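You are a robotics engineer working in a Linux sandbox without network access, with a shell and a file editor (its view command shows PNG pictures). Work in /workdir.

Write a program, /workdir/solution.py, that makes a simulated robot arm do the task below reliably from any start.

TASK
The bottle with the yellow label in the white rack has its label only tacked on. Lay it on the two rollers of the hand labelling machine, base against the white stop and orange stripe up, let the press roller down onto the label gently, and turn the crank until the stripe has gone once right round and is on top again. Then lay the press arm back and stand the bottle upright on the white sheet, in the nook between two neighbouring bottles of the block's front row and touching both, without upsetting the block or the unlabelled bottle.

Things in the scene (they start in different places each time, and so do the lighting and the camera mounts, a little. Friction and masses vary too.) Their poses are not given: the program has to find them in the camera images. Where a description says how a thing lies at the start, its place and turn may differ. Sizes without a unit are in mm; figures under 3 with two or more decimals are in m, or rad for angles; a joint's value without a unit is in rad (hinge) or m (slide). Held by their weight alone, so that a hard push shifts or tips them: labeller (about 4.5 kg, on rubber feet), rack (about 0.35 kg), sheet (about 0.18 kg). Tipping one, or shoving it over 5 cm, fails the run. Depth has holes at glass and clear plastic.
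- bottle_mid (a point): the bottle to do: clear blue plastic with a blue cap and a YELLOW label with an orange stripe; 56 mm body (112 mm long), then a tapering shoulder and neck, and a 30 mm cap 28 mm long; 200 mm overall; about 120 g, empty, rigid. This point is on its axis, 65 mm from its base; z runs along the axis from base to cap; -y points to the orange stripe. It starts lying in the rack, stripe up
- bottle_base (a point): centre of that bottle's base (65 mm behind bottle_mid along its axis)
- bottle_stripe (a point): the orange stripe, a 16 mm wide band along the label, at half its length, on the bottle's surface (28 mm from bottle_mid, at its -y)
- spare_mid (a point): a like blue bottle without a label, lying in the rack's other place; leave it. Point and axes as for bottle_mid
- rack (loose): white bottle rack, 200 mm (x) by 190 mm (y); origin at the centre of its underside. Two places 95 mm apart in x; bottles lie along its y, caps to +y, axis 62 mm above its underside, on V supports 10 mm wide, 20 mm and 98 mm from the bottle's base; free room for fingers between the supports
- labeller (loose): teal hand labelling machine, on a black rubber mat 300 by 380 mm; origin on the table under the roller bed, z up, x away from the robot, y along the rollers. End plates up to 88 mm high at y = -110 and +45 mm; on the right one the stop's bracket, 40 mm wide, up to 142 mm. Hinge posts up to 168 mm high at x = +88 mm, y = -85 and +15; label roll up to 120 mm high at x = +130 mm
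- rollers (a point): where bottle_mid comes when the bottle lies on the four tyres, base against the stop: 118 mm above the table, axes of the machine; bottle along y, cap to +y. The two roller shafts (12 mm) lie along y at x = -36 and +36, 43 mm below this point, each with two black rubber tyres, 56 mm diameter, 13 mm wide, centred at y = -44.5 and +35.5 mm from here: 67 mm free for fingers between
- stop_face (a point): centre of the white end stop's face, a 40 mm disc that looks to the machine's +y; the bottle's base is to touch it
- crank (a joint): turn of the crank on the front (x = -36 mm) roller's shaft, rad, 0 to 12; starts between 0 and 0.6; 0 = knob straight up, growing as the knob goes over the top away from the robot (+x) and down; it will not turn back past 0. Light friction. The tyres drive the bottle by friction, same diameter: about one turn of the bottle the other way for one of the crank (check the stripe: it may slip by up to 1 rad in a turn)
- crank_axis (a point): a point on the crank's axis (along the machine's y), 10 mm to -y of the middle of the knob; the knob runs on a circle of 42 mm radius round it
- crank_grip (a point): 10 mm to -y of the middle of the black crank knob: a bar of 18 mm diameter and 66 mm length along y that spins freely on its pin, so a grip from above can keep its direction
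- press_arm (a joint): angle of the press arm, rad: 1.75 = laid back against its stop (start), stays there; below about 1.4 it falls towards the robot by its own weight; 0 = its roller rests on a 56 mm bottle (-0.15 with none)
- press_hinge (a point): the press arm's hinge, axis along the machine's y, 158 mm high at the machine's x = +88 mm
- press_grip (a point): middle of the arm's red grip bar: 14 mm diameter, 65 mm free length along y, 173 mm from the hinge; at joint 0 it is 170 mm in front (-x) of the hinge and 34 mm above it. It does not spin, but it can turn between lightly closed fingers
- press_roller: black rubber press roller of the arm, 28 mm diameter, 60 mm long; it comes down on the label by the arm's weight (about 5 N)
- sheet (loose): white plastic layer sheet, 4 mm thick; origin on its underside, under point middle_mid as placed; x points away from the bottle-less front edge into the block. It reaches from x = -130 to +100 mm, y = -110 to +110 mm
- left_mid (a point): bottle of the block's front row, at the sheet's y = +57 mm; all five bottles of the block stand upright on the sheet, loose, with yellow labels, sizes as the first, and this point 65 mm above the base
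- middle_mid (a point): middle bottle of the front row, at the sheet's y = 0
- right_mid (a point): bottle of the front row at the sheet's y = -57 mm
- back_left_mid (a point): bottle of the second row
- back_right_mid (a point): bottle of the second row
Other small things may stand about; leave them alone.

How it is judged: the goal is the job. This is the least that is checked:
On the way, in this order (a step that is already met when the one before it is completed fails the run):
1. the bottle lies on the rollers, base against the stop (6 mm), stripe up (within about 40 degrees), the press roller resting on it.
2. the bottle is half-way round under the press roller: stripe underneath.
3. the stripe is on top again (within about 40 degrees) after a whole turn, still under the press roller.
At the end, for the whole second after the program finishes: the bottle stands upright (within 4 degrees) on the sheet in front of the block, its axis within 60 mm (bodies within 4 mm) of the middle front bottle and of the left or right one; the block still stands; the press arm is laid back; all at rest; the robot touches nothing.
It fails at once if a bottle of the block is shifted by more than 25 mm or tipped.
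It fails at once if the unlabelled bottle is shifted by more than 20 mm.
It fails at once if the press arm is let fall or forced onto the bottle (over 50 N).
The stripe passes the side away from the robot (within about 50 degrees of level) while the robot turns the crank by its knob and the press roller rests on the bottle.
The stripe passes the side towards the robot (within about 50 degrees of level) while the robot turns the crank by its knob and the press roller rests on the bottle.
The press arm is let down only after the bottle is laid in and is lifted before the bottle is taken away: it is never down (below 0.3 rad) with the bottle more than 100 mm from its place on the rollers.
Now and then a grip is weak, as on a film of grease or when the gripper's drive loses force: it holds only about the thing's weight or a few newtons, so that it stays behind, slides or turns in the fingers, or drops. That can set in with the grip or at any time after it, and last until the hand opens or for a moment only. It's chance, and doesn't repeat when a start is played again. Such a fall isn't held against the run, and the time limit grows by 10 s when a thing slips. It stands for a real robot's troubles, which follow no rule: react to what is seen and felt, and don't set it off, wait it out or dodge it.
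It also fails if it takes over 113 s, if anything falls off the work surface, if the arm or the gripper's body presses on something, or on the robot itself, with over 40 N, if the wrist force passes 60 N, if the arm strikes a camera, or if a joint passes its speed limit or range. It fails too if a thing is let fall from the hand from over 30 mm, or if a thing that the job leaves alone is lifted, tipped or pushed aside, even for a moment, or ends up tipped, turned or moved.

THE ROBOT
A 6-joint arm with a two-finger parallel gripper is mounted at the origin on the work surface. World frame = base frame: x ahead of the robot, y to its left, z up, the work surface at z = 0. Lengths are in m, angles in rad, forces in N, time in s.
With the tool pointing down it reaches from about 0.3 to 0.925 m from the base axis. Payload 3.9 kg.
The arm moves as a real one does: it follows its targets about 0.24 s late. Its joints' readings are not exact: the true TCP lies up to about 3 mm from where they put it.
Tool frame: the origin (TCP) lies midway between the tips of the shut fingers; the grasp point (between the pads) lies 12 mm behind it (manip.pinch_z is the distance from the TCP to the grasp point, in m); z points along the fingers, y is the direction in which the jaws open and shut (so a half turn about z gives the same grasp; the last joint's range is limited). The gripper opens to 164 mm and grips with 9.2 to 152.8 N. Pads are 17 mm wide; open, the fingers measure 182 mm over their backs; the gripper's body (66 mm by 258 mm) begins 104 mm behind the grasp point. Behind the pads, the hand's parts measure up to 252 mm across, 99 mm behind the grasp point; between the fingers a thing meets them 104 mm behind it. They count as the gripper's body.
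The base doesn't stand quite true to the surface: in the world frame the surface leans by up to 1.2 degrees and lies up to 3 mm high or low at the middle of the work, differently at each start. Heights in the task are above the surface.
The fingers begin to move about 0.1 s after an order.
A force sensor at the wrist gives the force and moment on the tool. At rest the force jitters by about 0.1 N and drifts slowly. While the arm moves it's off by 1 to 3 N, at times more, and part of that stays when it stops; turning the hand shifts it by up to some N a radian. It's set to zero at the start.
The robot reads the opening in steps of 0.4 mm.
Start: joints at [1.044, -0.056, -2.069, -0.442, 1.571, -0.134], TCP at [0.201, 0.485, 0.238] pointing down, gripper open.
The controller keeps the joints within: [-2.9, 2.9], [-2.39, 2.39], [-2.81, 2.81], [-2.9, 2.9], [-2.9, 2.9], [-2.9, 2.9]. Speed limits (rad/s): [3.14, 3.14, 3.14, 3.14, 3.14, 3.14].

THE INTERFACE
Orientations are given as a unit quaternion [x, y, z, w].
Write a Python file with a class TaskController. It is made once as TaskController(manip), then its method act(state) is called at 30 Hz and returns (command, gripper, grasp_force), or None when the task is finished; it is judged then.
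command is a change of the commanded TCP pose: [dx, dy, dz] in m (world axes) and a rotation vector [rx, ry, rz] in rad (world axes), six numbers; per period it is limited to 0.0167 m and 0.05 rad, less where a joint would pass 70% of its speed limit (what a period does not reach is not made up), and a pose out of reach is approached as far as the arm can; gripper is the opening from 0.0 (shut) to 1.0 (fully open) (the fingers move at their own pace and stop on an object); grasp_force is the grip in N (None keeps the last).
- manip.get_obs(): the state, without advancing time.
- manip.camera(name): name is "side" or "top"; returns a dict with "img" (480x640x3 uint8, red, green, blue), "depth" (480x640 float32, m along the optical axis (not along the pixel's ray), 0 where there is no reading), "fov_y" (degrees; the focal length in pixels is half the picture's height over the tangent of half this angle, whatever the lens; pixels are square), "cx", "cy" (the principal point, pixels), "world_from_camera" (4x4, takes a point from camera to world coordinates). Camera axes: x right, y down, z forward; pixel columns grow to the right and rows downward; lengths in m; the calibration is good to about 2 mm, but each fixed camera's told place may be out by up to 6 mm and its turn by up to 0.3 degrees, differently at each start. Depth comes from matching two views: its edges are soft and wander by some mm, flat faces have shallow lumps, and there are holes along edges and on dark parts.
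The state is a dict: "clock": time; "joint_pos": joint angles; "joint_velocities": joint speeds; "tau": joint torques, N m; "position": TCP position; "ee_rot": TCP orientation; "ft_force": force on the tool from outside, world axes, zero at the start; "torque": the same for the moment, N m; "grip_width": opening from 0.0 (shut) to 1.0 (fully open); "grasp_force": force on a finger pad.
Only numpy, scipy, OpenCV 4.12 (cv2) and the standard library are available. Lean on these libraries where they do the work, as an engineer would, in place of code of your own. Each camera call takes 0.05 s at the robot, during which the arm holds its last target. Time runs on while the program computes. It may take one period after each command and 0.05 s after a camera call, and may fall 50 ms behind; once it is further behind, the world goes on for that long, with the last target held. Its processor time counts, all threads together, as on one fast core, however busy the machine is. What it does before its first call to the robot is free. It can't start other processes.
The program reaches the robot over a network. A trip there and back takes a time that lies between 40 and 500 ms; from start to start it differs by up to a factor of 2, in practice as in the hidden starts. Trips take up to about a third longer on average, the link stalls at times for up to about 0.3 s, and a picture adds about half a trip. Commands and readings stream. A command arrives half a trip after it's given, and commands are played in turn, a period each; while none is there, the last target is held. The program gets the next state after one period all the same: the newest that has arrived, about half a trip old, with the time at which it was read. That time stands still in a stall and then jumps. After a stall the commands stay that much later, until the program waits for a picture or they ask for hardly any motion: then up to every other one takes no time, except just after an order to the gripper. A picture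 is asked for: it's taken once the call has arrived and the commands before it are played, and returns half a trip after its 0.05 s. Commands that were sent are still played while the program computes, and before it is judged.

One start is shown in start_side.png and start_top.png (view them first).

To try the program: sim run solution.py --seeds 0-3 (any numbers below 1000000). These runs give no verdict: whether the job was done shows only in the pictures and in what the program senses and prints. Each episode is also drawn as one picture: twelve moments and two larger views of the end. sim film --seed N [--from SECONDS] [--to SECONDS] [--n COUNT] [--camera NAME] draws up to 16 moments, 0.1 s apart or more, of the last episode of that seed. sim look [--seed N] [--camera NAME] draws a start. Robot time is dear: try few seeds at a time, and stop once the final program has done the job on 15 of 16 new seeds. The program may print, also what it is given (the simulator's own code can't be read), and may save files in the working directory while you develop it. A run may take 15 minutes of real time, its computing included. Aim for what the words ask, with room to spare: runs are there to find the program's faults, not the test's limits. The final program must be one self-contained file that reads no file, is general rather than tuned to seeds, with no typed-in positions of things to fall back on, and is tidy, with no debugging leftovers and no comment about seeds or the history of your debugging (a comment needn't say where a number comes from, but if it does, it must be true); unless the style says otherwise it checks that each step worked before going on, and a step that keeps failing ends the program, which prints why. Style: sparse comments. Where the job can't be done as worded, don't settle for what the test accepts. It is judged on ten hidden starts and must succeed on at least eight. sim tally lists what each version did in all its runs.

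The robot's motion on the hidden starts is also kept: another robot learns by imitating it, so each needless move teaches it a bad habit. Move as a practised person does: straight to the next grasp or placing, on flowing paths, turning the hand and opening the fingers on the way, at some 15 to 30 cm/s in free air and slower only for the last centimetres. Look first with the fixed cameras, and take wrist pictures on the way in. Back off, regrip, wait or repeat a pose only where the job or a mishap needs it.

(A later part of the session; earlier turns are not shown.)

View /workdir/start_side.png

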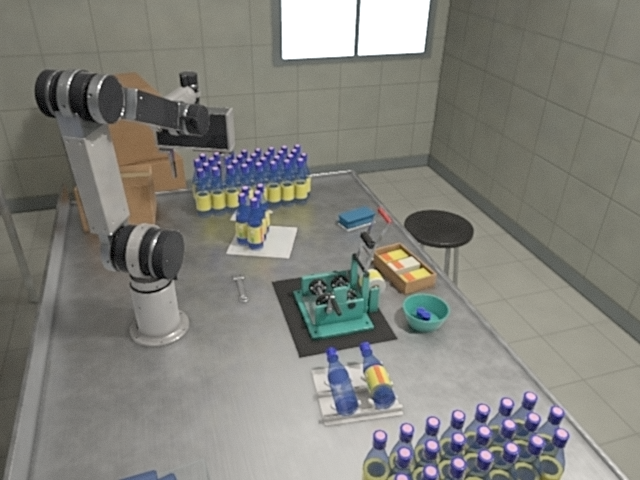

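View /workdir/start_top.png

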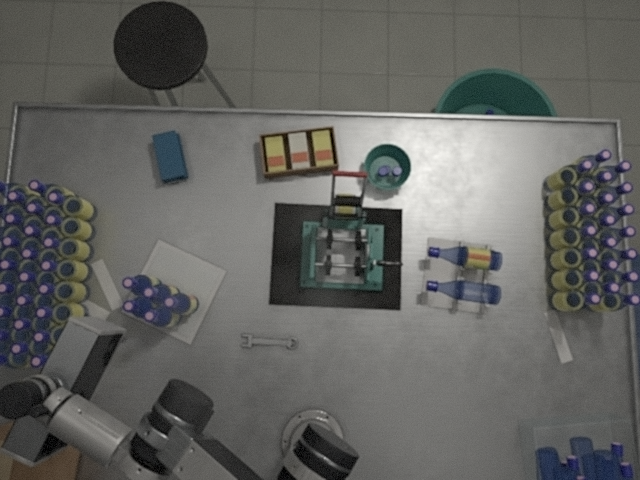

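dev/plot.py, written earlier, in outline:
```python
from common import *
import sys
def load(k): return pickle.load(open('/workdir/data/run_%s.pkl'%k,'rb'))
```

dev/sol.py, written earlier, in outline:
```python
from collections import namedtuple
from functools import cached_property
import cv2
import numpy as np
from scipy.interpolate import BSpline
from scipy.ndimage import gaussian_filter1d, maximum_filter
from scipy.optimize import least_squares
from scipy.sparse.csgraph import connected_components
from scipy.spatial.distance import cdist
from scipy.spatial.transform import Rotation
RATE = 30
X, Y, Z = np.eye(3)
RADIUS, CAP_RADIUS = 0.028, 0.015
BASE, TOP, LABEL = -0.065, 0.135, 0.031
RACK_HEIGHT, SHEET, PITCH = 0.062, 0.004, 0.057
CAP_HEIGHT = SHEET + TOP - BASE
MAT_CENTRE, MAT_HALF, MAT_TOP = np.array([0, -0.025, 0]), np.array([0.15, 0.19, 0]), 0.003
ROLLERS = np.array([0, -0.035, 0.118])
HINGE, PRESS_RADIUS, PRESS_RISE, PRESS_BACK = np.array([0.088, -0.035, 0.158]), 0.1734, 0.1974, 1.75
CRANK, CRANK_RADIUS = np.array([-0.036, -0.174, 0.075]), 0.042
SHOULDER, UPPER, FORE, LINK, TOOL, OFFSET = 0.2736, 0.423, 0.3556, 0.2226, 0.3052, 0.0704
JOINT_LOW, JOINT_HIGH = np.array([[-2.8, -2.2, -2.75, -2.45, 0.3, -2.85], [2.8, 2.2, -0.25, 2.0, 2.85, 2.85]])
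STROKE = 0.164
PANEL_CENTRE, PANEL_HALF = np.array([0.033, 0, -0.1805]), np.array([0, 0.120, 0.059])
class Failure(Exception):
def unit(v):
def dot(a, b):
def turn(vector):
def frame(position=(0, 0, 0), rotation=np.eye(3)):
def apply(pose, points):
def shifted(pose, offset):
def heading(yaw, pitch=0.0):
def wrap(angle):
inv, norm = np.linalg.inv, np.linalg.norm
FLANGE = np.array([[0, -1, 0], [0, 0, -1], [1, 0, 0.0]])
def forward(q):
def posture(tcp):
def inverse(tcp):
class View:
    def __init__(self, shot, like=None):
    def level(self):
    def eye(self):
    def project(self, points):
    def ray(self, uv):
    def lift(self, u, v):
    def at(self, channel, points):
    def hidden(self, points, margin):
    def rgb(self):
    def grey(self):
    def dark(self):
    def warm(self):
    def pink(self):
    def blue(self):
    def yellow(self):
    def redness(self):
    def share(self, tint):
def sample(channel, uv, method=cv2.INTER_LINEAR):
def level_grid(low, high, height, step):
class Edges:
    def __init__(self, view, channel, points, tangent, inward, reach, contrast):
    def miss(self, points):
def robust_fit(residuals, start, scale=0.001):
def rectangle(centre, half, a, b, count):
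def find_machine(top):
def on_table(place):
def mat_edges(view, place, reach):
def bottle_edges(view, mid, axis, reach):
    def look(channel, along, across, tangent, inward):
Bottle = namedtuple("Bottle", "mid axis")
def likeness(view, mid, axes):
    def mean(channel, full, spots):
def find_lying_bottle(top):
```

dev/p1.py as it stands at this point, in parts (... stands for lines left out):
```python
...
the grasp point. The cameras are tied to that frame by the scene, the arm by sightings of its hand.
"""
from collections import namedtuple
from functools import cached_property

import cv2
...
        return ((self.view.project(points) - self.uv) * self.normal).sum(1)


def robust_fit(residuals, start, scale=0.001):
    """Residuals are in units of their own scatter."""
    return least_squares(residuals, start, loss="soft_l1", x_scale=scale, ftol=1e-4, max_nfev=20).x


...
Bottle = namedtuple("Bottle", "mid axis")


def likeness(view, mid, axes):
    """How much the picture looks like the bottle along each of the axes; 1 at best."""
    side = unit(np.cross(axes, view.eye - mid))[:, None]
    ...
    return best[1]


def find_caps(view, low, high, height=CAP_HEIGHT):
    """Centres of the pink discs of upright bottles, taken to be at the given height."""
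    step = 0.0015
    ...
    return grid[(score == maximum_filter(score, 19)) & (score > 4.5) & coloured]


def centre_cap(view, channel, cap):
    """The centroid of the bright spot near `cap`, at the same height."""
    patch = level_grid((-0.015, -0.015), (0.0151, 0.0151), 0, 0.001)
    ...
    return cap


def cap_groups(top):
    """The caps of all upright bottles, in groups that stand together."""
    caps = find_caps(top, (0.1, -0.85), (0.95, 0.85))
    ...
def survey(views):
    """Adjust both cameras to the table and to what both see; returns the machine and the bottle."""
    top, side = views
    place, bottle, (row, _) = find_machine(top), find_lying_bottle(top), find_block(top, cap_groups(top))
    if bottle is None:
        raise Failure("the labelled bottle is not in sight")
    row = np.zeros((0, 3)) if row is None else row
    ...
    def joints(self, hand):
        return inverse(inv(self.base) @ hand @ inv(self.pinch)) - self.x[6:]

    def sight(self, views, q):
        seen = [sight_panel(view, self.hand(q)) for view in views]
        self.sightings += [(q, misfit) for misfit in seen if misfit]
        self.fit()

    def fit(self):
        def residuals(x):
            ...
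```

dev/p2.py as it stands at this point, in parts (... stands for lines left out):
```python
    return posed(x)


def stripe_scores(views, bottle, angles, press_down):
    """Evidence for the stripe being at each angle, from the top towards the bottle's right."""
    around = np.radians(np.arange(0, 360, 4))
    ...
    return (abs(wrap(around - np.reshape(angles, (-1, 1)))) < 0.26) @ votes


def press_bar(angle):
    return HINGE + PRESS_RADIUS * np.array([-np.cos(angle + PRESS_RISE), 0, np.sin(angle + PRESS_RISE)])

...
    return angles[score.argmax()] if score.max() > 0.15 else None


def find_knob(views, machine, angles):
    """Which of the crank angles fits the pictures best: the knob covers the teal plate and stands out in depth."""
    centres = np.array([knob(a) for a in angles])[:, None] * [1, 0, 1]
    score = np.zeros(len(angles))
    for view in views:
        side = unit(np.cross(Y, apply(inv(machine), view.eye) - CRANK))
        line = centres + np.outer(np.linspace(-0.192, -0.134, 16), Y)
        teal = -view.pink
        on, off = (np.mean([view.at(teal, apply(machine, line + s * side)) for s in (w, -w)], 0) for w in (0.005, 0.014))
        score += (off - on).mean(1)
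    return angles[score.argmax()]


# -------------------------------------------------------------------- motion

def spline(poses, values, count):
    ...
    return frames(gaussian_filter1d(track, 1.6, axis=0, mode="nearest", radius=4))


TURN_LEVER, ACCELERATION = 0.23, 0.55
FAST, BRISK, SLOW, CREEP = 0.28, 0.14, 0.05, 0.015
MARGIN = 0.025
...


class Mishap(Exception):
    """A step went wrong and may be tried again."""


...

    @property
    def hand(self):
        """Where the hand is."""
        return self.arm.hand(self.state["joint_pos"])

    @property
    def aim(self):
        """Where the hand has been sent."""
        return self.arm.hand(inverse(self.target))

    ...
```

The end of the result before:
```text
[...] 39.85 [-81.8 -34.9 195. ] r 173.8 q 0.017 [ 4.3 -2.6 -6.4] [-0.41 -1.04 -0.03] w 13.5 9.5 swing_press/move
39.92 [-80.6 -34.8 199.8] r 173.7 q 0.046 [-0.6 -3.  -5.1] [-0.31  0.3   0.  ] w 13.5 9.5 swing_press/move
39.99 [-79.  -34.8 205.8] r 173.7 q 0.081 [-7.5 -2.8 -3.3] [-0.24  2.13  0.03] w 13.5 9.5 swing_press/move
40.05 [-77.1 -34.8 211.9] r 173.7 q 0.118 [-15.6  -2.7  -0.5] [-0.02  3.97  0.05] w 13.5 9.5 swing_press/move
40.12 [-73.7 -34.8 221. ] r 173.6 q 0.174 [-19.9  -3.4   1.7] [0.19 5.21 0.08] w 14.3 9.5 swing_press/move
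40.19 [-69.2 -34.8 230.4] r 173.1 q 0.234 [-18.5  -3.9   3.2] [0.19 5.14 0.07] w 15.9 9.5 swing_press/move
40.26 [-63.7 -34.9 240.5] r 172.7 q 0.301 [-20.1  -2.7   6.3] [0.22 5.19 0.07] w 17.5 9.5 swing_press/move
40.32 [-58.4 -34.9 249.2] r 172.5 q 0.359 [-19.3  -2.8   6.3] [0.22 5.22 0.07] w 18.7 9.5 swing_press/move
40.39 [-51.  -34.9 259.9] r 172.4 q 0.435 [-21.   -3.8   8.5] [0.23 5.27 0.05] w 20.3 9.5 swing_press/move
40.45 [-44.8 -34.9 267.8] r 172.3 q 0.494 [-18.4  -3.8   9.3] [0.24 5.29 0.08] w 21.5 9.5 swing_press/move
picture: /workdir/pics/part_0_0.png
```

```bash
cd /workdir; python3 - <<'E'
s=open('dev/p1.py').read()
a=s.index('def likeness');b=s.index('def cap_groups') if s.index('def cap_groups')<s.index('def centre_cap') else s.index('def find_caps')
print(s[a:b][-200:])
s=s[:a]+'''def likeness(view, mids, axes):
    """How much the picture looks like the bottle in each of the poses: 1 at best, 0 if it is hidden."""
    side = unit(np.cross(axes, view.eye - mids))[:, None]

    def evidence(channel, full, spots):
        along, across = np.array(spots).T[:, :, None] / 1000
        points = mids[..., None, :] + along * axes[:, None] + across * side
        return ((np.clip(view.at(channel, points) / full, 0, 1) * 2 - 1) * ~view.hidden(points, 0.055)).mean(1)

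    label = evidence(view.yellow, 0.2, [(s, t) for s in (-20, 0, 20) for t in (-16, 0, 16)])
    body = evidence(view.blue, 0.15, [(s, t) for s in (-50, 45, 65) for t in (-12, 0, 12)])
    neck = evidence(view.blue, 0.15, [(85, 0), (100, 0), (115, -6), (115, 6), (127, 0)])
    around = evidence(view.blue, 0.15, [(-92, -12), (-92, 12), (162, 0), (115, -32), (115, 32)])
    return 0.3 * (label + body + neck) - 0.1 * around


def find_loose_bottle(top, standing):
    """Rough pose of the labelled bottle wherever it lies or leans, away from the standing ones; or None."""
    _, blobs, stats, _ = cv2.connectedComponentsWithStats((top.yellow > 0.2).astype("u1"))
    axes = np.array([heading(yaw) for yaw in np.radians(np.arange(0, 360, 4))])
    best = 0.5, None
    for blob in np.flatnonzero((stats[:, 4] > 120) & (stats[:, 4] < 1500)):
        v, u = np.nonzero((blobs == blob) & (top.depth > 0))
        if len(u) < 40:
            continue
        surface = np.median(top.lift(u, v), 0)
        mid = surface - 0.8 * RADIUS * unit(top.eye - surface)
        if norm(mid[:2]) > 0.92 or cdist([mid[:2]], standing).min(initial=1) < 0.04:
            continue
        score = likeness(top, mid, axes)
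        if score.max() > best[0]:
            best = score.max(), Bottle(mid, axes[score.argmax()])
    if best[1] is None:
        return None
    mid, axis = best[1]
    v, u = np.nonzero((top.blue > 0.35) & (top.depth > 0))
    cap = top.lift(u, v) - CAP_RADIUS * 0.6 * unit(top.eye - mid) - mid
    cap = cap[(abs(norm(cap, axis=1) - 0.121) < 0.02) & (abs(cap @ np.cross(Z, axis)) < 0.03) & (cap @ axis > 0.04)]
    return Bottle(mid, unit(np.median(cap, 0)) if len(cap) > 15 else axis)


def find_held_bottle(views, hand):
    """Rough pose of a bottle that may have turned or slid between the pads; or None."""
    angle, slide = np.mgrid[0:2 * np.pi:0.08, -0.06:0.131:0.006].reshape(2, -1, 1)
    axes = np.cos(angle) * hand[:3, 2] + np.sin(angle) * hand[:3, 0]
    mids = hand[:3, 3] - slide * axes
    score = sum(likeness(view, mids, axes) for view in views)
    return Bottle(mids[score.argmax()], axes[score.argmax()]) if score.max() > 0.5 else None


'''+s[b:]
s=s.replace("""    place, bottle, (row, _) = find_machine(top), find_lying_bottle(top), find_block(top, cap_groups(top))
""","""    groups = cap_groups(top)
    place, bottle, (row, _) = find_machine(top), find_loose_bottle(top, np.vstack(groups)[:, :2]), find_block(top, groups)
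""")
s=s.replace('''def robust_fit(residuals, start, scale=0.001):''','''def robust_fit(residuals, start):''').replace("x_scale=scale, ftol=1e-4, max_nfev=20","x_scale=0.001, ftol=1e-3, max_nfev=12")
s=s.replace('''    def sight(self, views, q):
        seen = [sight_panel(view, self.hand(q)) for view in views]
        self.sightings += [(q, misfit) for misfit in seen if misfit]
        self.fit()
''','''    def sight(self, views, joints):
        seen = [(q, sight_panel(view, self.hand(q))) for view, q in zip(views, joints)]
        seen = [(q, misfit) for q, misfit in seen if misfit]
        if seen:
            self.sightings += seen
            self.fit()
''')
open('dev/p1.py','w').write(s)

s=open('dev/p2.py').read()
a=s.index('def stripe_scores');b=s.index('def press_bar')
s=s[:a]+'''def find_stripe(top, bottle, press_down):
    """The stripe's angle from the top of a lying bottle, towards its right.

    Where no orange shows, the result is None, unless the stripe may be under the press roller."""
    around = np.radians(np.arange(-180, 180, 3))
    right = unit(np.cross(bottle.axis, Z))
    normal = np.outer(np.sin(around), right) + np.outer(np.cos(around), np.cross(right, bottle.axis))
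    points = bottle.mid + RADIUS * normal[:, None] + np.outer(np.linspace(-0.022, 0.022, 12), bottle.axis)
    sight = unit(top.eye - bottle.mid)
    across = unit(np.cross(bottle.axis, sight))
    covered = press_down & (abs((RADIUS * normal - 0.042 * Z) @ across) < 0.0155)
    facing = np.clip(normal @ sight - 0.2, 0, 0.3) / 0.3 * ~covered
    yellow = top.at(top.yellow, points)
    hue = top.at(top.redness, points) / np.maximum(yellow, 0.15)
    votes = facing * (np.clip((hue - 0.25) / 0.15, -1, 1) * (yellow > 0.12)).mean(1)
    score = (abs(wrap(around - around[:, None])) < 0.29) @ votes
    if score.max() > 1:
        return np.angle(np.exp(1j * around[score > 0.9 * score.max()]).sum())
    return 0.0 if press_down and votes.sum() < -8 else None


'''+s[b:]
a=s.index('def find_knob');b=s.index('# -------------------------------------------------------------------- motion')
s=s[:a]+'''def find_knob(views, machine, angles):
    """Which of the crank angles fits best: the knob covers the teal plates and stands out in depth."""
    line = np.array([knob(a) for a in angles])[:, None] + np.outer(np.linspace(-0.018, 0.04, 16), Y)
    score = np.zeros(len(angles))
    for view in views:
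        side = unit(np.cross(Y, apply(inv(machine), view.eye) - CRANK))
        on, off = (np.mean([view.at(view.pink, apply(machine, line + s * side)) for s in (w, -w)], (0, 2)) for w in (0.005, 0.014))
        points = apply(machine, line)
        ahead = (points - view.eye) @ view.pose[:3, 2] - view.at(view.depth, points) * view.scale
        score += (on - off) / 25 + 0.5 * np.exp(-((ahead - 0.004) / 0.016) ** 2).mean(1)
    return angles[score.argmax()]


'''+s[b:]
s=s[:s.index("TURN_LEVER, ACCELERATION =")]
open('dev/p2.py','w').write(s)
E
cat > dev/p3.py <<'E'
TURN_LEVER, ACCELERATION = 0.23, 0.55
FAST, BRISK, SLOW, CREEP = 0.28, 0.14, 0.05, 0.015
SMEAR = 0.013  # s^2: the arm's lag cuts a curve by this times the sideways acceleration
MARGIN = 0.025
BOTTLE_GRIP, LIGHT_GRIP = 20, 9.5
WIDE, NARROW = 0.084, 0.042

# Grasps of the bottle: the hand's lean towards the cap, and the place on the axis. A plumb hand
# would hit the laid-back press arm, and only one that leans to the cap can stand the bottle up.
FROM_BASE, FROM_CAP = (np.radians(-51), 0.004), (np.radians(48), 0.015)
STOPGAPS = [(np.radians(lean), 0.01) for lean in (0, -25, 25)]

HAND_BALLS = np.array([[0, y, z, 0.033] for y in np.linspace(-0.104, 0.104, 7) for z in (-0.135, -0.175, -0.215)]
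                      + [[x, y, -0.111, 0.008] for x in (-0.026, 0.026) for y in (-0.122, -0.085, 0.085, 0.122)]
                      + [[0, 0, z, 0.045] for z in (-0.27, -0.33)])
BOTTLE_BALLS = [(-0.04, 0.031), (-0.005, 0.028), (0.03, 0.028), (0.075, 0.022), (0.12, 0.018)]
MACHINE_BOXES = np.array([[[-0.10, -0.16, 0], [0.10, 0.08, 0.02]], [[-0.075, -0.118, 0], [0.1, 0.053, 0.103]],
                          [[-0.02, -0.118, 0], [0.02, -0.1, 0.142]], [[-0.087, -0.2, 0], [0.015, -0.12, 0.126]],
                          [[0.076, -0.095, 0], [0.175, 0.025, 0.168]]])
PRESS_BOX = np.array([[-0.178, -0.04, -0.014], [0, 0.04, 0.042]])


def box_distance(points, box):
    beyond = abs(points - box.mean(0)) - (box[1] - box[0]) / 2
    return norm(np.maximum(beyond, 0), axis=-1) + np.minimum(beyond.max(-1), 0)


def hand_frame(point, fingers, jaws):
    return frame(point, np.c_[np.cross(jaws, fingers), jaws, fingers])


def bottle_frame(bottle, back=Z):
    """The bottle's pose, with x towards `back`, the side that the hand is on."""
    y = unit(np.cross(bottle.axis, back))
    return frame(bottle.mid, np.c_[np.cross(y, bottle.axis), y, bottle.axis])


def as_bottle(pose):
    return Bottle(pose[:3, 3], pose[:3, 2])


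def upright(cap):
    return Bottle(cap - TOP * Z, Z)


class Mishap(Exception):
    """A step went wrong and may be tried again."""


class TaskController:
    def __init__(self, manip):
        self.manip, self.job = manip, self.run()
        self.opening, self.grip = STROKE, BOTTLE_GRIP
        self.held = None  # the bottle's pose in the hand
        self.gauge = None  # the openings between which the thing in the fingers is still there

    def act(self, state):
        self.state = state
        try:
            return next(self.job), self.opening / STROKE, self.grip
        except StopIteration:
            print("done")
        except Failure as why:
            print("stopped:", why)
        return None

    # ---- senses

    @property
    def width(self):
        return self.state["grip_width"] * STROKE

    @property
    def force(self):
        return np.array(self.state["ft_force"])

    @property
    def hand(self):
        """Where the hand is."""
        return self.arm.hand(self.state["joint_pos"])

    @property
    def aim(self):
        """Where the hand has been sent."""
        return self.arm.hand(inverse(self.target))

    def look(self, *cameras, settle=0.35):
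        yield from self.wait(settle)
        views, joints = [], []
        for name in cameras:
            views.append(View(self.manip.camera(name), self.cameras[name]))
            self.state = self.manip.get_obs()
            joints.append(self.state["joint_pos"])
        self.arm.sight(views, joints)
        return views

    def feels(self, direction, newtons):
        """A test for the force along `direction` having risen by so much."""
        start = self.force
        return lambda: (self.force - start) @ direction > newtons

    # ---- moves

    def wait(self, seconds, until=None):
        for _ in range(round(seconds * RATE)):
            if until and until():
                return True
            yield np.zeros(6)
        return False

    def move(self, poses, speeds, opening=None, until=None, limit=25):
        """Follow a curve, the fingers going to `opening` on the way. True if `until` cut it short."""
        track, force = timed([self.aim, *poses], [speeds[0], *speeds]), self.force
        for pose in track:
            if self.gauge and not self.gauge[0] < self.width < self.gauge[1]:
                raise Mishap("the grip slipped")
            if norm(self.force - force) > limit:
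                yield from self.ease()
                raise Mishap("something is in the way")
            if until and until():
                return True
            if opening and norm(pose[:3, 3] - track[0, :3, 3]) > 0.07:
                self.opening = opening
            yield self.step(pose)
        return False

    def step(self, pose):
        last, self.target = self.target, forward(self.arm.joints(pose))
        return np.r_[(self.target - last)[:3, 3], cv2.Rodrigues(self.target[:3, :3] @ last[:3, :3].T)[0][:, 0]]

    def ease(self):
        """Take back, at once, what the hand has not been able to follow."""
        aim, hand = self.aim, self.hand
        count = 2 + int(max(norm((aim - hand)[:3, 3]) / 0.014, norm((aim - hand)[:3, :3]) / 0.05))
        for pose in frames(spline([aim, hand], [0, 0], count)[0])[1:]:
            yield self.step(pose)

    def clearance(self, poses, loaded=True):
        """For each pose, how far each joint and each ball that stands for the arm, hand or load is from harm."""
        balls = list(HAND_BALLS)
        if loaded:
            reach = max(self.opening, self.width) / 2 + 0.006
            balls += [[0, y, z, 0.011] for y in (reach, -reach) for z in (0.002, -0.035, -0.07)]
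        if loaded and self.held is not None:
            balls += [[*apply(self.held, Z * along), radius] for along, radius in BOTTLE_BALLS]
        balls, poses = np.array(balls), np.array(poses)
        q, wrist, left, link = posture(inv(self.arm.base) @ poses @ inv(self.arm.pinch))
        arm = np.stack([wrist - along * link - aside * left for along, aside in
                        ((0.08, 0), (0.15, 0), (LINK, 0), (LINK, 0.06), (LINK, 0.12))], 1)
        points = np.concatenate([poses[:, None, :3, 3] + balls[:, :3] @ poses[:, :3, :3].transpose(0, 2, 1),
                                 apply(self.arm.base, arm)], 1)
        radii = np.r_[balls[:, 3], 0.042, 0.042, 0.055, 0.055, 0.055]
        local = apply(inv(self.machine), points)
        beside = cdist(points[..., :2].reshape(-1, 2), self.standing).min(1).reshape(points.shape[:2])
        gaps = [points[..., 2], np.maximum(norm(points[..., :2], axis=2) - 0.075, points[..., 2] - 0.35),
                box_distance(apply(inv(self.rack), points), self.rack_box),
                box_distance((local - HINGE) @ turn(Y * self.press), PRESS_BOX)]
        gaps += [box_distance(local, box) for box in MACHINE_BOXES]
        gaps += [np.hypot(np.maximum(0, beside - radius), np.maximum(0, points[..., 2] - height))
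                 for radius, height in ((RADIUS, 0.15), (CAP_RADIUS, CAP_HEIGHT))]
        return np.c_[np.min(gaps, 0) - radii, 0.2 * np.minimum(q - JOINT_LOW, JOINT_HIGH - q)]

    def room(self, *poses):
        return self.clearance(poses, loaded=False).min()

    def route(self, first, last):
        """The shortest of a family of detours, between two runs of poses, that keeps clear of things."""
        joints = self.arm.joints(first[-1]), self.arm.joints(last[0])
        ends = first[-1][:3, 3], last[0][:3, 3]
        shares = np.array([[0.3], [0.7]])
        turns = [self.arm.hand(joints[0] + share * (joints[1] - joints[0]))[:3, :3] for share in shares]
        line = ends[0] + shares * (ends[1] - ends[0])
        inward = -unit(line * [1, 1, 0])
        options = [line + np.array(weight)[:, None] * (rise * Z + pull * inward)
                   for weight in ([1, 1], [1, 0.4], [0.4, 1])
                   for rise in (0.015, 0.05, 0.1, 0.16, 0.24) for pull in (0, 0.05, 0.1, 0.16, 0.24, -0.1)]
        options.sort(key=lambda vias: norm(np.diff([ends[0], *vias, ends[1]], axis=0), axis=1).sum())
        start, end = (frame((a + b)[:3, 3] / 2, a[:3, :3]) for a, b in (first[-2:], last[:2]))
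        best = -np.inf, None
        for vias in options:
            vias = list(map(frame, vias, turns))
            curve = spline([start, first[-1], *vias, last[0], end], np.zeros(6), 36)[0]
            gaps = self.clearance(frames(curve))
            along = np.r_[0, np.cumsum(norm(np.diff(curve[:, :3], axis=0), axis=1))][:, None]
            at_ends = np.minimum(gaps[0] + 0.1 * along, gaps[-1] + 0.1 * (along[-1] - along))
            spare = (gaps - np.minimum(at_ends - np.clip(at_ends / 2, 0.003, 0.012), MARGIN)).min()
            if spare > best[0]:
                best = spare, vias
            if spare >= 0:
                break
        if best[0] < -0.018:
            raise Failure("there is no clear way for the arm")
        return [*first, *best[1], *last]

    def travel(self, arrive, speeds, opening=None, limit=25):
        """Back out, cross over and come in through the poses `arrive`."""
        aim = self.aim
        out = 0.07 * Z if self.held is not None else -0.05 * aim[:3, 2] * (self.width < 0.12) + 0.012 * Z
        poses = self.route([aim, shifted(aim, out / 2), shifted(aim, out)], arrive)
        yield from self.move(poses[1:], [BRISK, FAST, FAST, FAST, *speeds], opening, limit=limit)

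    def close(self, size, grip, play):
        self.opening, self.grip = 0.0, grip
        yield from self.wait(1.5, until=lambda: self.width < size + 0.002)
        self.gauge = size - 0.004, size + play

    def release(self, opening):
        self.opening, self.held, self.gauge = opening, None, None
        yield from self.wait(0.2)

    def plumb(self, points):
        """The hand pointing down at points of the machine, its jaws across the shafts."""
        options = [[self.machine @ hand_frame(point, -Z, jaws) for point in points] for jaws in (-X, X)]
        return min(options, key=lambda poses: abs(inverse(poses[0])[5] - self.state["joint_pos"][5]))

    def take_bar(self, point, size):
        above = self.plumb([point + Z * height for height in (0.06, 0.025, 0)])
        yield from self.travel(above, [FAST, BRISK, SLOW], NARROW)
        yield from self.wait(0.1)
        yield from self.close(size, LIGHT_GRIP, 0.016)

    def swing(self, centre, points, speeds, until=None):
        """Carry a bar of the machine along an arc."""
        out = np.array(points) - centre
        points = points + out * (SMEAR * np.square(speeds) / dot(out, out))[:, None]
        return (yield from self.move(self.plumb(points), speeds, until=until, limit=38))

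    # ---- the job

    def run(self):
        self.set_up()
        for step in (self.load, self.align, self.lower_press, self.press_label, self.raise_press, self.stand):
            for tries_left in (3, 2, 1, 0):
                try:
                    yield from step()
                    break
                except Mishap as why:
                    print(f"{step.__name__}: {why}")
                    if not tries_left:
                        raise Failure(f"{step.__name__} keeps failing: {why}") from None
                    yield from self.take_stock(step in (self.load, self.stand))

    def set_up(self):
        self.cameras = {name: View(self.manip.camera(name)) for name in ("top", "side")}
        views = top, _ = list(self.cameras.values())
        self.target = forward(self.state["joint_pos"])
        place, self.bottle = survey(views)
        self.machine, self.press, self.rack = on_table(place), PRESS_BACK, bottle_frame(self.bottle)
        self.rollers = self.machine @ bottle_frame(Bottle(ROLLERS, Y))
        spare = max((1, -1), key=lambda side: top.at(top.blue, apply(self.rack, [[0, side * 0.095, 0]]))[0])
        self.rack_box = np.sort([[-RACK_HEIGHT, -0.053 * spare, -0.075], [RADIUS, 0.148 * spare, TOP]], 0)
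        groups = cap_groups(top)
        self.standing = np.vstack(groups)[:, :2]
        self.row, self.front = find_block(top, groups)
        self.crank = max(0, find_knob(views, self.machine, np.arange(-0.1, 0.72, 0.02)))
        self.stripe = None  # how far the crank has to turn to bring the stripe to the top
        self.arm = Arm(views, self.manip.pinch_z)
        self.arm.sight(views, [self.state["joint_pos"]] * 2)

    def take_stock(self, of_bottle):
        """After a mishap, find out how things are now."""
        self.gauge = None
        yield from self.wait(0.4)
        if self.held is not None and self.width > 0.018:
            yield from self.move([shifted(self.aim, 0.02 * Z)], [SLOW], limit=60)
            yield from self.relocate((yield from self.look("side", "top")))
            return
        yield from self.release(WIDE if of_bottle else NARROW)
        aim = self.aim
        yield from self.move([shifted(aim, -0.06 * aim[:3, 2] * (of_bottle * aim[2, 3] < 0.13))], [BRISK], limit=60)
        if of_bottle:
            self.bottle = yield from self.search()
            return
        if abs(apply(inv(self.machine), aim[:3, 3])[1] - CRANK[1]) < 0.03:
            yield from self.move(self.plumb([CRANK + 0.16 * Z]), [BRISK], limit=60)
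            views = yield from self.look("side", "top")
            crank = find_knob(views, self.machine, self.crank + np.arange(-1.6, 1.0, 0.02))
            self.crank, self.stripe = crank, self.stripe + self.crank - crank
        else:
            press = find_press((yield from self.look("side", "top", settle=0.8)), self.machine)
            if press is None:
                raise Failure("the press arm is not in sight")
            self.press = 0 if abs(press) < 0.05 else PRESS_BACK if press > 1.65 else press

    def search(self):
        """Where the bottle has come to rest; the arm steps aside if it is in the way of the cameras."""
        for azimuth in (None, 0.9, -0.9):
            if azimuth:
                aside = self.arm.hand([azimuth, -0.2, -1.9, -0.13, np.pi / 2, self.state["joint_pos"][5] / 2])
                yield from self.travel([shifted(aside, -0.01 * Z), aside], [FAST, FAST])
            last = None
            for _ in range(8):
                views = yield from self.look("top", settle=0.3)
                bottle = self.spot(views[0])
                if bottle is None:
                    break
                if last and norm(bottle.mid - last.mid) < 0.004:
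                    return bottle
                last = bottle
        raise Failure("the bottle is lost")

    def spot(self, top):
        for cap in np.vstack(cap_groups(top)):
            if cdist([cap[:2]], self.standing).min() > 0.03 and norm(cap[:2]) < 0.85 and abs(cap[1]) < 0.6:
                v, u = top.project(cap).round().astype(int)[::-1]
                if abs(top.lift(u, v)[2] - CAP_HEIGHT) < 0.02:
                    return upright(centre_cap(top, top.pink, cap))
        bottle = find_loose_bottle(top, self.standing)
        if bottle is None:
            return None
        mid, axis = bottle
        for height in (RADIUS + MAT_TOP / 2, RACK_HEIGHT, ROLLERS[2]):
            if abs(mid[2] - height) < 0.008 and abs(axis[2]) < 0.1:
                mid, axis = mid + (top.eye - mid) * (height - mid[2]) / (top.eye - mid)[2], unit(axis * [1, 1, 0])
        return fit_bottle([top], Bottle(mid, axis), 0.002)

    def relocate(self, views):
        """Find the bottle in the hand again."""
        hand = self.hand
        bottle = find_held_bottle(views, hand)
        if bottle is None:
            raise Failure("the bottle does not show in the hand")
        mid, axis = fit_bottle(views, bottle, 0.1)
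        jaws = hand[:3, 1]
        bottle = Bottle(mid - jaws * (jaws @ (mid - hand[:3, 3])), unit(axis - jaws * (jaws @ axis)))
        self.held, self.gauge = inv(hand) @ bottle_frame(bottle, -hand[:3, 2]), (self.width - 0.004, 0.064)
        yield from ()

    def choose_grasp(self, goal, grasps):
        """The bottle's frame and the hand's pose in it that leave room both here and at the goal; or None."""
        backs = [Z] if self.bottle.axis[2] < 0.9 else [turn(Z * yaw) @ self.front for yaw in (0, -0.8, 0.8, -1.6, 1.6)]
        options = []
        for rank, (back, (lean, along)) in enumerate(product(backs, grasps)):
            for jaws in (Y, -Y):
                here, grasp = bottle_frame(self.bottle, back), hand_frame(along * Z, -np.sin(lean) * Z - np.cos(lean) * X, jaws)
                room = self.room(here @ grasp, shifted(here @ grasp, 0.06 * Z))
                twist = abs(np.diff([self.state["joint_pos"][5], inverse(here @ grasp)[5], inverse(goal @ grasp)[5]])).sum()
                if room > 0.004 and self.room(goal @ grasp) > 0.003:
                    options.append((min(room, 0.012) - 0.001 * rank - 0.0002 * twist, here, grasp))
        return max(options, key=lambda option: option[0])[1:] if options else None

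    def fetch(self, goal, grasps):
        """Get hold of the bottle in a way that suits the goal, putting it down in between if need be."""
        ahead = bottle_frame(upright(self.row[1] + 0.09 * self.front), self.front) if self.row is not None else self.rack
        for _ in range(3):
            if self.held is None:
                choices = (self.choose_grasp(*choice) for choice in
                           ((goal, grasps), (self.rollers, (FROM_BASE, FROM_CAP)), (self.rack, STOPGAPS)))
                choice = next(filter(None, choices), None)
                if choice is None:
                    raise Failure("the bottle lies where the hand cannot get at it")
                yield from self.pick(*choice)
            if self.room(goal @ inv(self.held)) > 0.002:
                return
            spots = [spot for spot in (self.rollers, self.rack, ahead) if self.room(spot @ inv(self.held)) > 0.002]
            if not spots:
                raise Failure("the bottle cannot be put down the way it is held")
            yield from self.put_down(spots[0])
        raise Failure("no grasp suits the bottle's next place")

    def pick(self, here, grasp):
        pose = here @ grasp
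        out = 0.4 * here[:3, 0] - 0.7 * pose[:3, 2]
        yield from self.travel([shifted(pose, out * d) for d in (0.08, 0.04, 0)], [FAST, BRISK, SLOW], WIDE, limit=15)
        top, = yield from self.look("top")
        if self.row is None:
            self.row, self.front = find_block(top, cap_groups(top))
        if here[2, 2] < 0.9:
            seen = fit_bottle([top], as_bottle(here), 0.002)
            print('pick: seen', (seen.mid - here[:3, 3]) * 1000, 'like', likeness(top, seen.mid, seen.axis[None]), 'hand', (self.hand - pose)[:3, 3] * 1000)
            if likeness(top, seen.mid, seen.axis[None])[0] < 0.1:
                raise Mishap("the bottle is not between the fingers")
            here = shifted(here, here[:3, 2] * (here[:3, 2] @ (seen.mid - here[:3, 3])))
        self.target = forward(self.state["joint_pos"])
        error = (pose - self.hand)[:3, 3]
        if norm(np.cross(error, here[:3, 2])) > 0.0012:
            yield from self.move([pose], [SLOW])
        yield from self.close(2 * RADIUS, BOTTLE_GRIP, 0.008)
        self.held = inv(self.aim) @ here

    def put_down(self, spot):
        rest = spot @ inv(self.held)
        yield from self.travel([shifted(rest, [0, 0.008 * (spot is self.rollers), z]) for z in (0.09, 0.035, 0.002)], [FAST, BRISK, CREEP])
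        yield from self.wait(0.3)
        here = self.aim @ self.held
        yield from self.release(WIDE)
        self.bottle = as_bottle(shifted(here, -0.002 * Z))

    def load(self):
        yield from self.fetch(self.rollers, (FROM_BASE, FROM_CAP))
        rest = self.rollers @ inv(self.held)
        along = self.machine[:3, 1]
        steps = [(0.006, 0.09), (0.006, 0.035), (0.006, 0.006), (0.004, 0.001), (-0.0005, 0.0005)]
        yield from self.travel([shifted(rest, y * along + z * Z) for y, z in steps], [FAST, BRISK, SLOW, CREEP, CREEP])
        for _ in range(3):
            yield from self.wait(0.25)
            yield from self.release(WIDE)
            top, = yield from self.look("top", settle=0.15)
            seen = fit_bottle([top], as_bottle(self.rollers), 0.002)
            off = apply(inv(self.machine), seen.mid) - ROLLERS
            print('laid', off * 1000, seen.axis @ self.machine[:3, :3], 'like', likeness(top, seen.mid, seen.axis[None]), 'hand', (self.hand - rest)[:3, 3] * 1000)
            if likeness(top, seen.mid, seen.axis[None])[0] < 0.45 or abs(off[0]) > 0.006 or off[1] < -0.004:
                raise Mishap("the bottle does not lie on the rollers")
            if off[1] < 0.002:
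                self.bottle = Bottle(self.rollers[:3, 3] + off[1] * along, along)
                self.stripe = find_stripe(top, self.bottle, False)
                print('stripe', self.stripe)
                return
            yield from self.close(2 * RADIUS, BOTTLE_GRIP, 0.008)
            yield from self.move([shifted(self.aim, 0.0005 * Z - (off[1] + 0.001) * along)], [CREEP])
        raise Mishap("the bottle stays off the stop")

    def align(self):
        """A bottle that has been dropped may lie with its stripe anywhere: crank that to the top first."""
        if self.stripe is None:
            self.stripe = 1.9
        elif self.stripe < -0.45 - self.crank:
            self.stripe += 2 * np.pi
        if abs(self.stripe) > 0.45:
            yield from self.turn_crank()

    def lower_press(self):
        if self.press:
            yield from self.take_bar(press_bar(self.press) - 0.002 * Z, 0.014)
            angles = np.linspace(self.press, 0.035, 36)[1:]
            speeds = np.minimum(0.05 + 0.4 * (self.press - angles), 0.4 * angles).clip(0, 0.15)
            yield from self.swing(HINGE, [press_bar(a) - 0.002 * Z for a in angles], speeds)
            touched = self.feels(Z, 3)
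            yield from self.move([shifted(self.aim, [0, 0, -0.013])], [0.005], until=touched)
            print('touch', touched(), apply(inv(self.machine), self.hand[:3, 3]) - press_bar(0))
            yield from self.release(NARROW)
            self.press = 0
            views = yield from self.look("side", settle=0.1)
            seen = find_press(views, self.machine)
            print('press', seen)
            if seen is None or abs(seen) > 0.06:
                raise Mishap("the press roller does not rest on the bottle")
        self.stripe += 2 * np.pi

    def press_label(self):
        yield from self.turn_crank()

    def turn_crank(self):
        yield from self.take_bar(knob(self.crank) - 0.002 * Z, 0.018)
        for _ in range(5):
            start, owed = self.crank, self.stripe
            goal = np.clip(start + owed, 0.03, 11.95)
            angles = np.linspace(start, goal, 4 + int(abs(owed) / 0.12))[1:]
            speeds = (0.025 + 0.1 * np.minimum(abs(angles - start), abs(angles - goal))).clip(0, 0.075)
            try:
                yield from self.swing(CRANK, [knob(a) - 0.002 * Z for a in angles], speeds)
            except Mishap:
                x, _, z = apply(inv(self.machine), self.hand[:3, 3]) - CRANK
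                sent = apply(inv(self.machine), self.aim[:3, 3]) - CRANK
                raise
            self.crank, self.stripe = goal, owed - (goal - start)
            top, = yield from self.look("top", settle=0.25)
            seen = find_stripe(top, self.bottle, self.press == 0)
            print('stripe', seen, 'crank', self.crank, 'axial', (apply(inv(self.machine), fit_bottle([top], self.bottle, 0.002).mid) - ROLLERS) * 1000)
            self.stripe = 1.9 if seen is None else self.stripe + wrap(seen - self.stripe)
            if abs(self.stripe) < (0.2 if 0.05 < goal < 11.9 else 0.55):
                yield from self.release(NARROW)
                return
        raise Mishap("the stripe does not come to the top")

    def raise_press(self):
        if self.press < PRESS_BACK:
            # The bar rolls down the pad as it rises, so it is taken deep and the hand goes with the roll.
            yield from self.take_bar(press_bar(self.press) - 0.006 * Z, 0.014)
            angles = np.linspace(self.press, PRESS_BACK - 0.005, 36)[1:]
            speeds = np.minimum(0.04 + 0.2 * (angles - self.press), CREEP + 0.6 * (PRESS_BACK - angles)).clip(0, 0.15)
            depths = np.maximum(0.006 - 0.007 * (angles - self.press), 0.001)
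            yield from self.swing(HINGE, [press_bar(a) - d * Z for a, d in zip(angles, depths)], speeds)
            yield from self.wait(0.2)
            yield from self.release(NARROW)
            self.press = PRESS_BACK
            seen = find_press((yield from self.look("side", settle=0.1)), self.machine)
            print('press', seen)
            if seen is None or seen < 1.65:
                raise Mishap("the press arm is not laid back")

    def nook(self):
        """The place for the bottle between the middle bottle and the one nearer to the machine."""
        a, b = self.row[1], min(self.row[::2], key=lambda cap: norm(cap - self.machine[:3, 3]))
        out = unit(np.cross(a - b, Z))
        out *= np.sign(out @ self.front)
        return bottle_frame(upright((a + b) / 2 + out * np.sqrt(4 * RADIUS**2 - norm(a - b) ** 2 / 4)), out)

    def stand(self):
        if self.row is None:
            raise Failure("the block of five bottles is not in sight")
        nook = self.nook()
        yield from self.fetch(nook, (FROM_CAP,))
        rest = nook @ inv(self.held)
        if norm((self.aim - rest)[:3, 3]) > 0.08 or (self.aim @ self.held)[2, 2] < 0.98:
            steps = [(0.1, 0.07), (0.06, 0.03), (0.04, 0.012)]
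            yield from self.travel([shifted(rest, f * self.front + z * Z) for f, z in steps], [FAST, BRISK, SLOW])
        side, top = yield from self.look("side", "top")
        self.row = np.array([centre_cap(top, top.pink, cap) for cap in self.row])
        nook = self.nook()
        expected = apply(self.hand @ self.held, TOP * Z)
        caps = find_caps(top, expected[:2] - 0.03, expected[:2] + 0.03, expected[2])
        caps = [centre_cap(top, top.pink, cap) for cap in caps if norm(cap - expected) < 0.006]
        print('cap off', [(cap - expected) * 1000 for cap in caps], 'hand', (self.hand - self.aim)[:3, 3] * 1000)
        if not caps:
            raise Mishap("the bottle has moved in the fingers")
        self.target = forward(self.state["joint_pos"])
        rest = shifted(nook @ inv(self.held), expected - caps[0] - 0.0007 * nook[:3, 0])
        steps = [(0.014, 0.003), (0.004, 0.002), (0, 0.002), (0, -0.0005)]
        yield from self.move([shifted(rest, f * nook[:3, 0] + z * Z) for f, z in steps], [SLOW, 0.025, CREEP, CREEP])
        yield from self.wait(0.4)
        yield from self.release(0.074)
        yield from self.wait(0.1)
        aim = self.aim
        yield from self.move([shifted(aim, 0.03 * self.front + 0.02 * Z), shifted(aim, 0.08 * self.front + 0.05 * Z)], [SLOW * 2, BRISK])
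        top, = yield from self.look("top")
        caps = find_caps(top, self.row[1, :2] - 0.12, self.row[1, :2] + 0.12)
        row = np.array([centre_cap(top, top.pink, cap) for cap in self.row])
        cap = centre_cap(top, top.pink, apply(nook, TOP * Z))
        gaps = np.sort(norm(row - cap, axis=1))[:2] - 2 * RADIUS
        print('gaps', gaps * 1000, 'moved', norm(row - self.row, axis=1) * 1000, len(caps))
        self.row = row
        if cdist([cap], caps).min(initial=1) > 0.004 or gaps.max() > 0.0018:
            raise Mishap("the bottle does not stand against its neighbours")
E
sed -i 's/^from functools import cached_property/from functools import cached_property\nfrom itertools import product/' dev/p1.py
cat > dev/mk.sh <<'E'
cd /workdir; cat dev/p1.py dev/p2.py dev/p3.py > dev/sol.py; cat dev/sol.py dev/logger.py > dev/run.py
E
sh dev/mk.sh; cat > dev/t9.py <<'E'
from plot import *
from sol import *
r=load('1416331');P=r['pics'];V=[View(P[0][2]),View(P[1][2])];pl,b=survey(V);M=on_table(pl);B=Bottle(apply(M,ROLLERS),M[:3,1])
for i in range(0,len(P),2):
    W=[View(P[i][2],V[0]),View(P[i+1][2],V[1])]
    print(i,find_stripe(W[0],B,i>5),find_knob(W,M,np.arange(0,6.28,.02)),find_press(W[1:],M),likeness(W[0],B.mid,B.axis[None]),(fit_bottle(W[:1],B,.002).mid-B.mid)*1e3)
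for d in caps():
    V=[View(d['top0']),View(d['side0'])];pl,b=survey(V);M=on_table(pl);A=np.arange(-1,5.28,.02)
    print(np.round([find_knob(V,M,A),find_knob(V[:1],M,A),find_knob(V[1:],M,A),find_press(V[1:],M),find_stripe(V[0],b,False),likeness(V[0],b.mid,b.axis[None])[0]],2),find_loose_bottle(V[0],np.zeros((0,2))).mid-b.mid,find_loose_bottle(V[0],np.zeros((0,2))).axis-b.axis)
E
OPENBLAS_NUM_THREADS=1 python3 dev/t9.py
```

```text
op, mid, axes) - top.hidden(mid + 0.121 * axes, 0.06)
        if score.max() > best[0] and norm(mid[:2]) < 0.92:
            best = score.max(), Bottle(mid, axes[score.argmax()])
    return best[1]



0 None 0.16 1.7600000000000018 [-0.6315] [0. 0. 0.]
2 None 3.74 1.7600000000000018 [-0.6473] [0. 0. 0.]
4 0.10471975511965975 0.18 1.7600000000000018 [0.96] [0.46   0.5076 0.    ]
6 None 0.22 0.010000000000000175 [0.5529] [-0.7574  0.0941 -0.    ]
8 0.0 4.54 None [0.8754] [-0.7096  1.0311 -0.    ]
10 0.9948376736367679 5.4 None [0.8864] [-1.4755  0.7873 -0.    ]
12 0.9162978572970231 6.0 None [0.849] [0.432  0.7576 0.    ]
14 0.0 0.22 None [0.8832] [-0.1549  0.2498 -0.    ]
16 0.0 0.44 None [0.8568] [-0.1421  0.7854 -0.    ]
[0.36 0.36 0.32 1.75 0.03 1.  ] [-0.0025 -0.0048  0.0035] [ 0.013  -0.0042 -0.0612]
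[ 0.16  0.16  0.22  1.76 -0.    1.  ] [-0.0006 -0.0073  0.0053] [ 0.0147 -0.0005 -0.0791]
[ 0.3   0.32  0.46  1.76 -0.03  1.  ] [-0.0012 -0.0064  0.0031] [-0.0263  0.0013 -0.0291]
[0.24 0.26 0.12 1.73 0.05 1.  ] [-0.0027 -0.0049  0.0044] [ 0.0052 -0.0036 -0.037 ]
[0.54 0.54 0.78 1.75 0.05 1.  ] [-0.0014 -0.0039  0.0026] [ 0.0095 -0.0037 -0.0415]
[0.14 0.14 0.08 1.75 0.05 1.  ] [-0.002  -0.0061  0.0006] [-0.0026 -0.     -0.0453]
[ 0.16  0.16  0.16  1.75 -0.1   1.  ] [-0.0056 -0.0055  0.0027] [-0.0084  0.002  -0.0323]
[0.28 0.28 0.28 1.74 0.1  1.  ] [ 0.0028 -0.0068  0.0017] [ 0.0168  0.0037 -0.0126]
[0.32 0.32 0.34 1.73 0.05 1.  ] [-0.0003 -0.0066 -0.001 ] [-0.0128  0.0025 -0.0004]
[0.1  0.08 0.1  1.73 0.03 1.  ] [-0.0019 -0.006   0.005 ] [ 0.0153 -0.0014 -0.061 ]
[ 0.06  0.06  0.06  1.74 -0.    1.  ] [ 0.0014 -0.0067  0.0033] [ 0.0018  0.0002 -0.0099]
[ 0.   -0.02  0.18  1.75 -0.    1.  ] [ 0.0022 -0.0065  0.0034] [-0.0004 -0.0004 -0.0183]
[0.08 0.02 0.08 1.73 0.03 1.  ] [ 0.0005 -0.0045  0.0034] [-0.0024 -0.0012 -0.0502]
[0.48 0.52 0.46 1.73 0.03 1.  ] [ 0.0005 -0.0073  0.0004] [-0.0001 -0.0001  0.0117]
```

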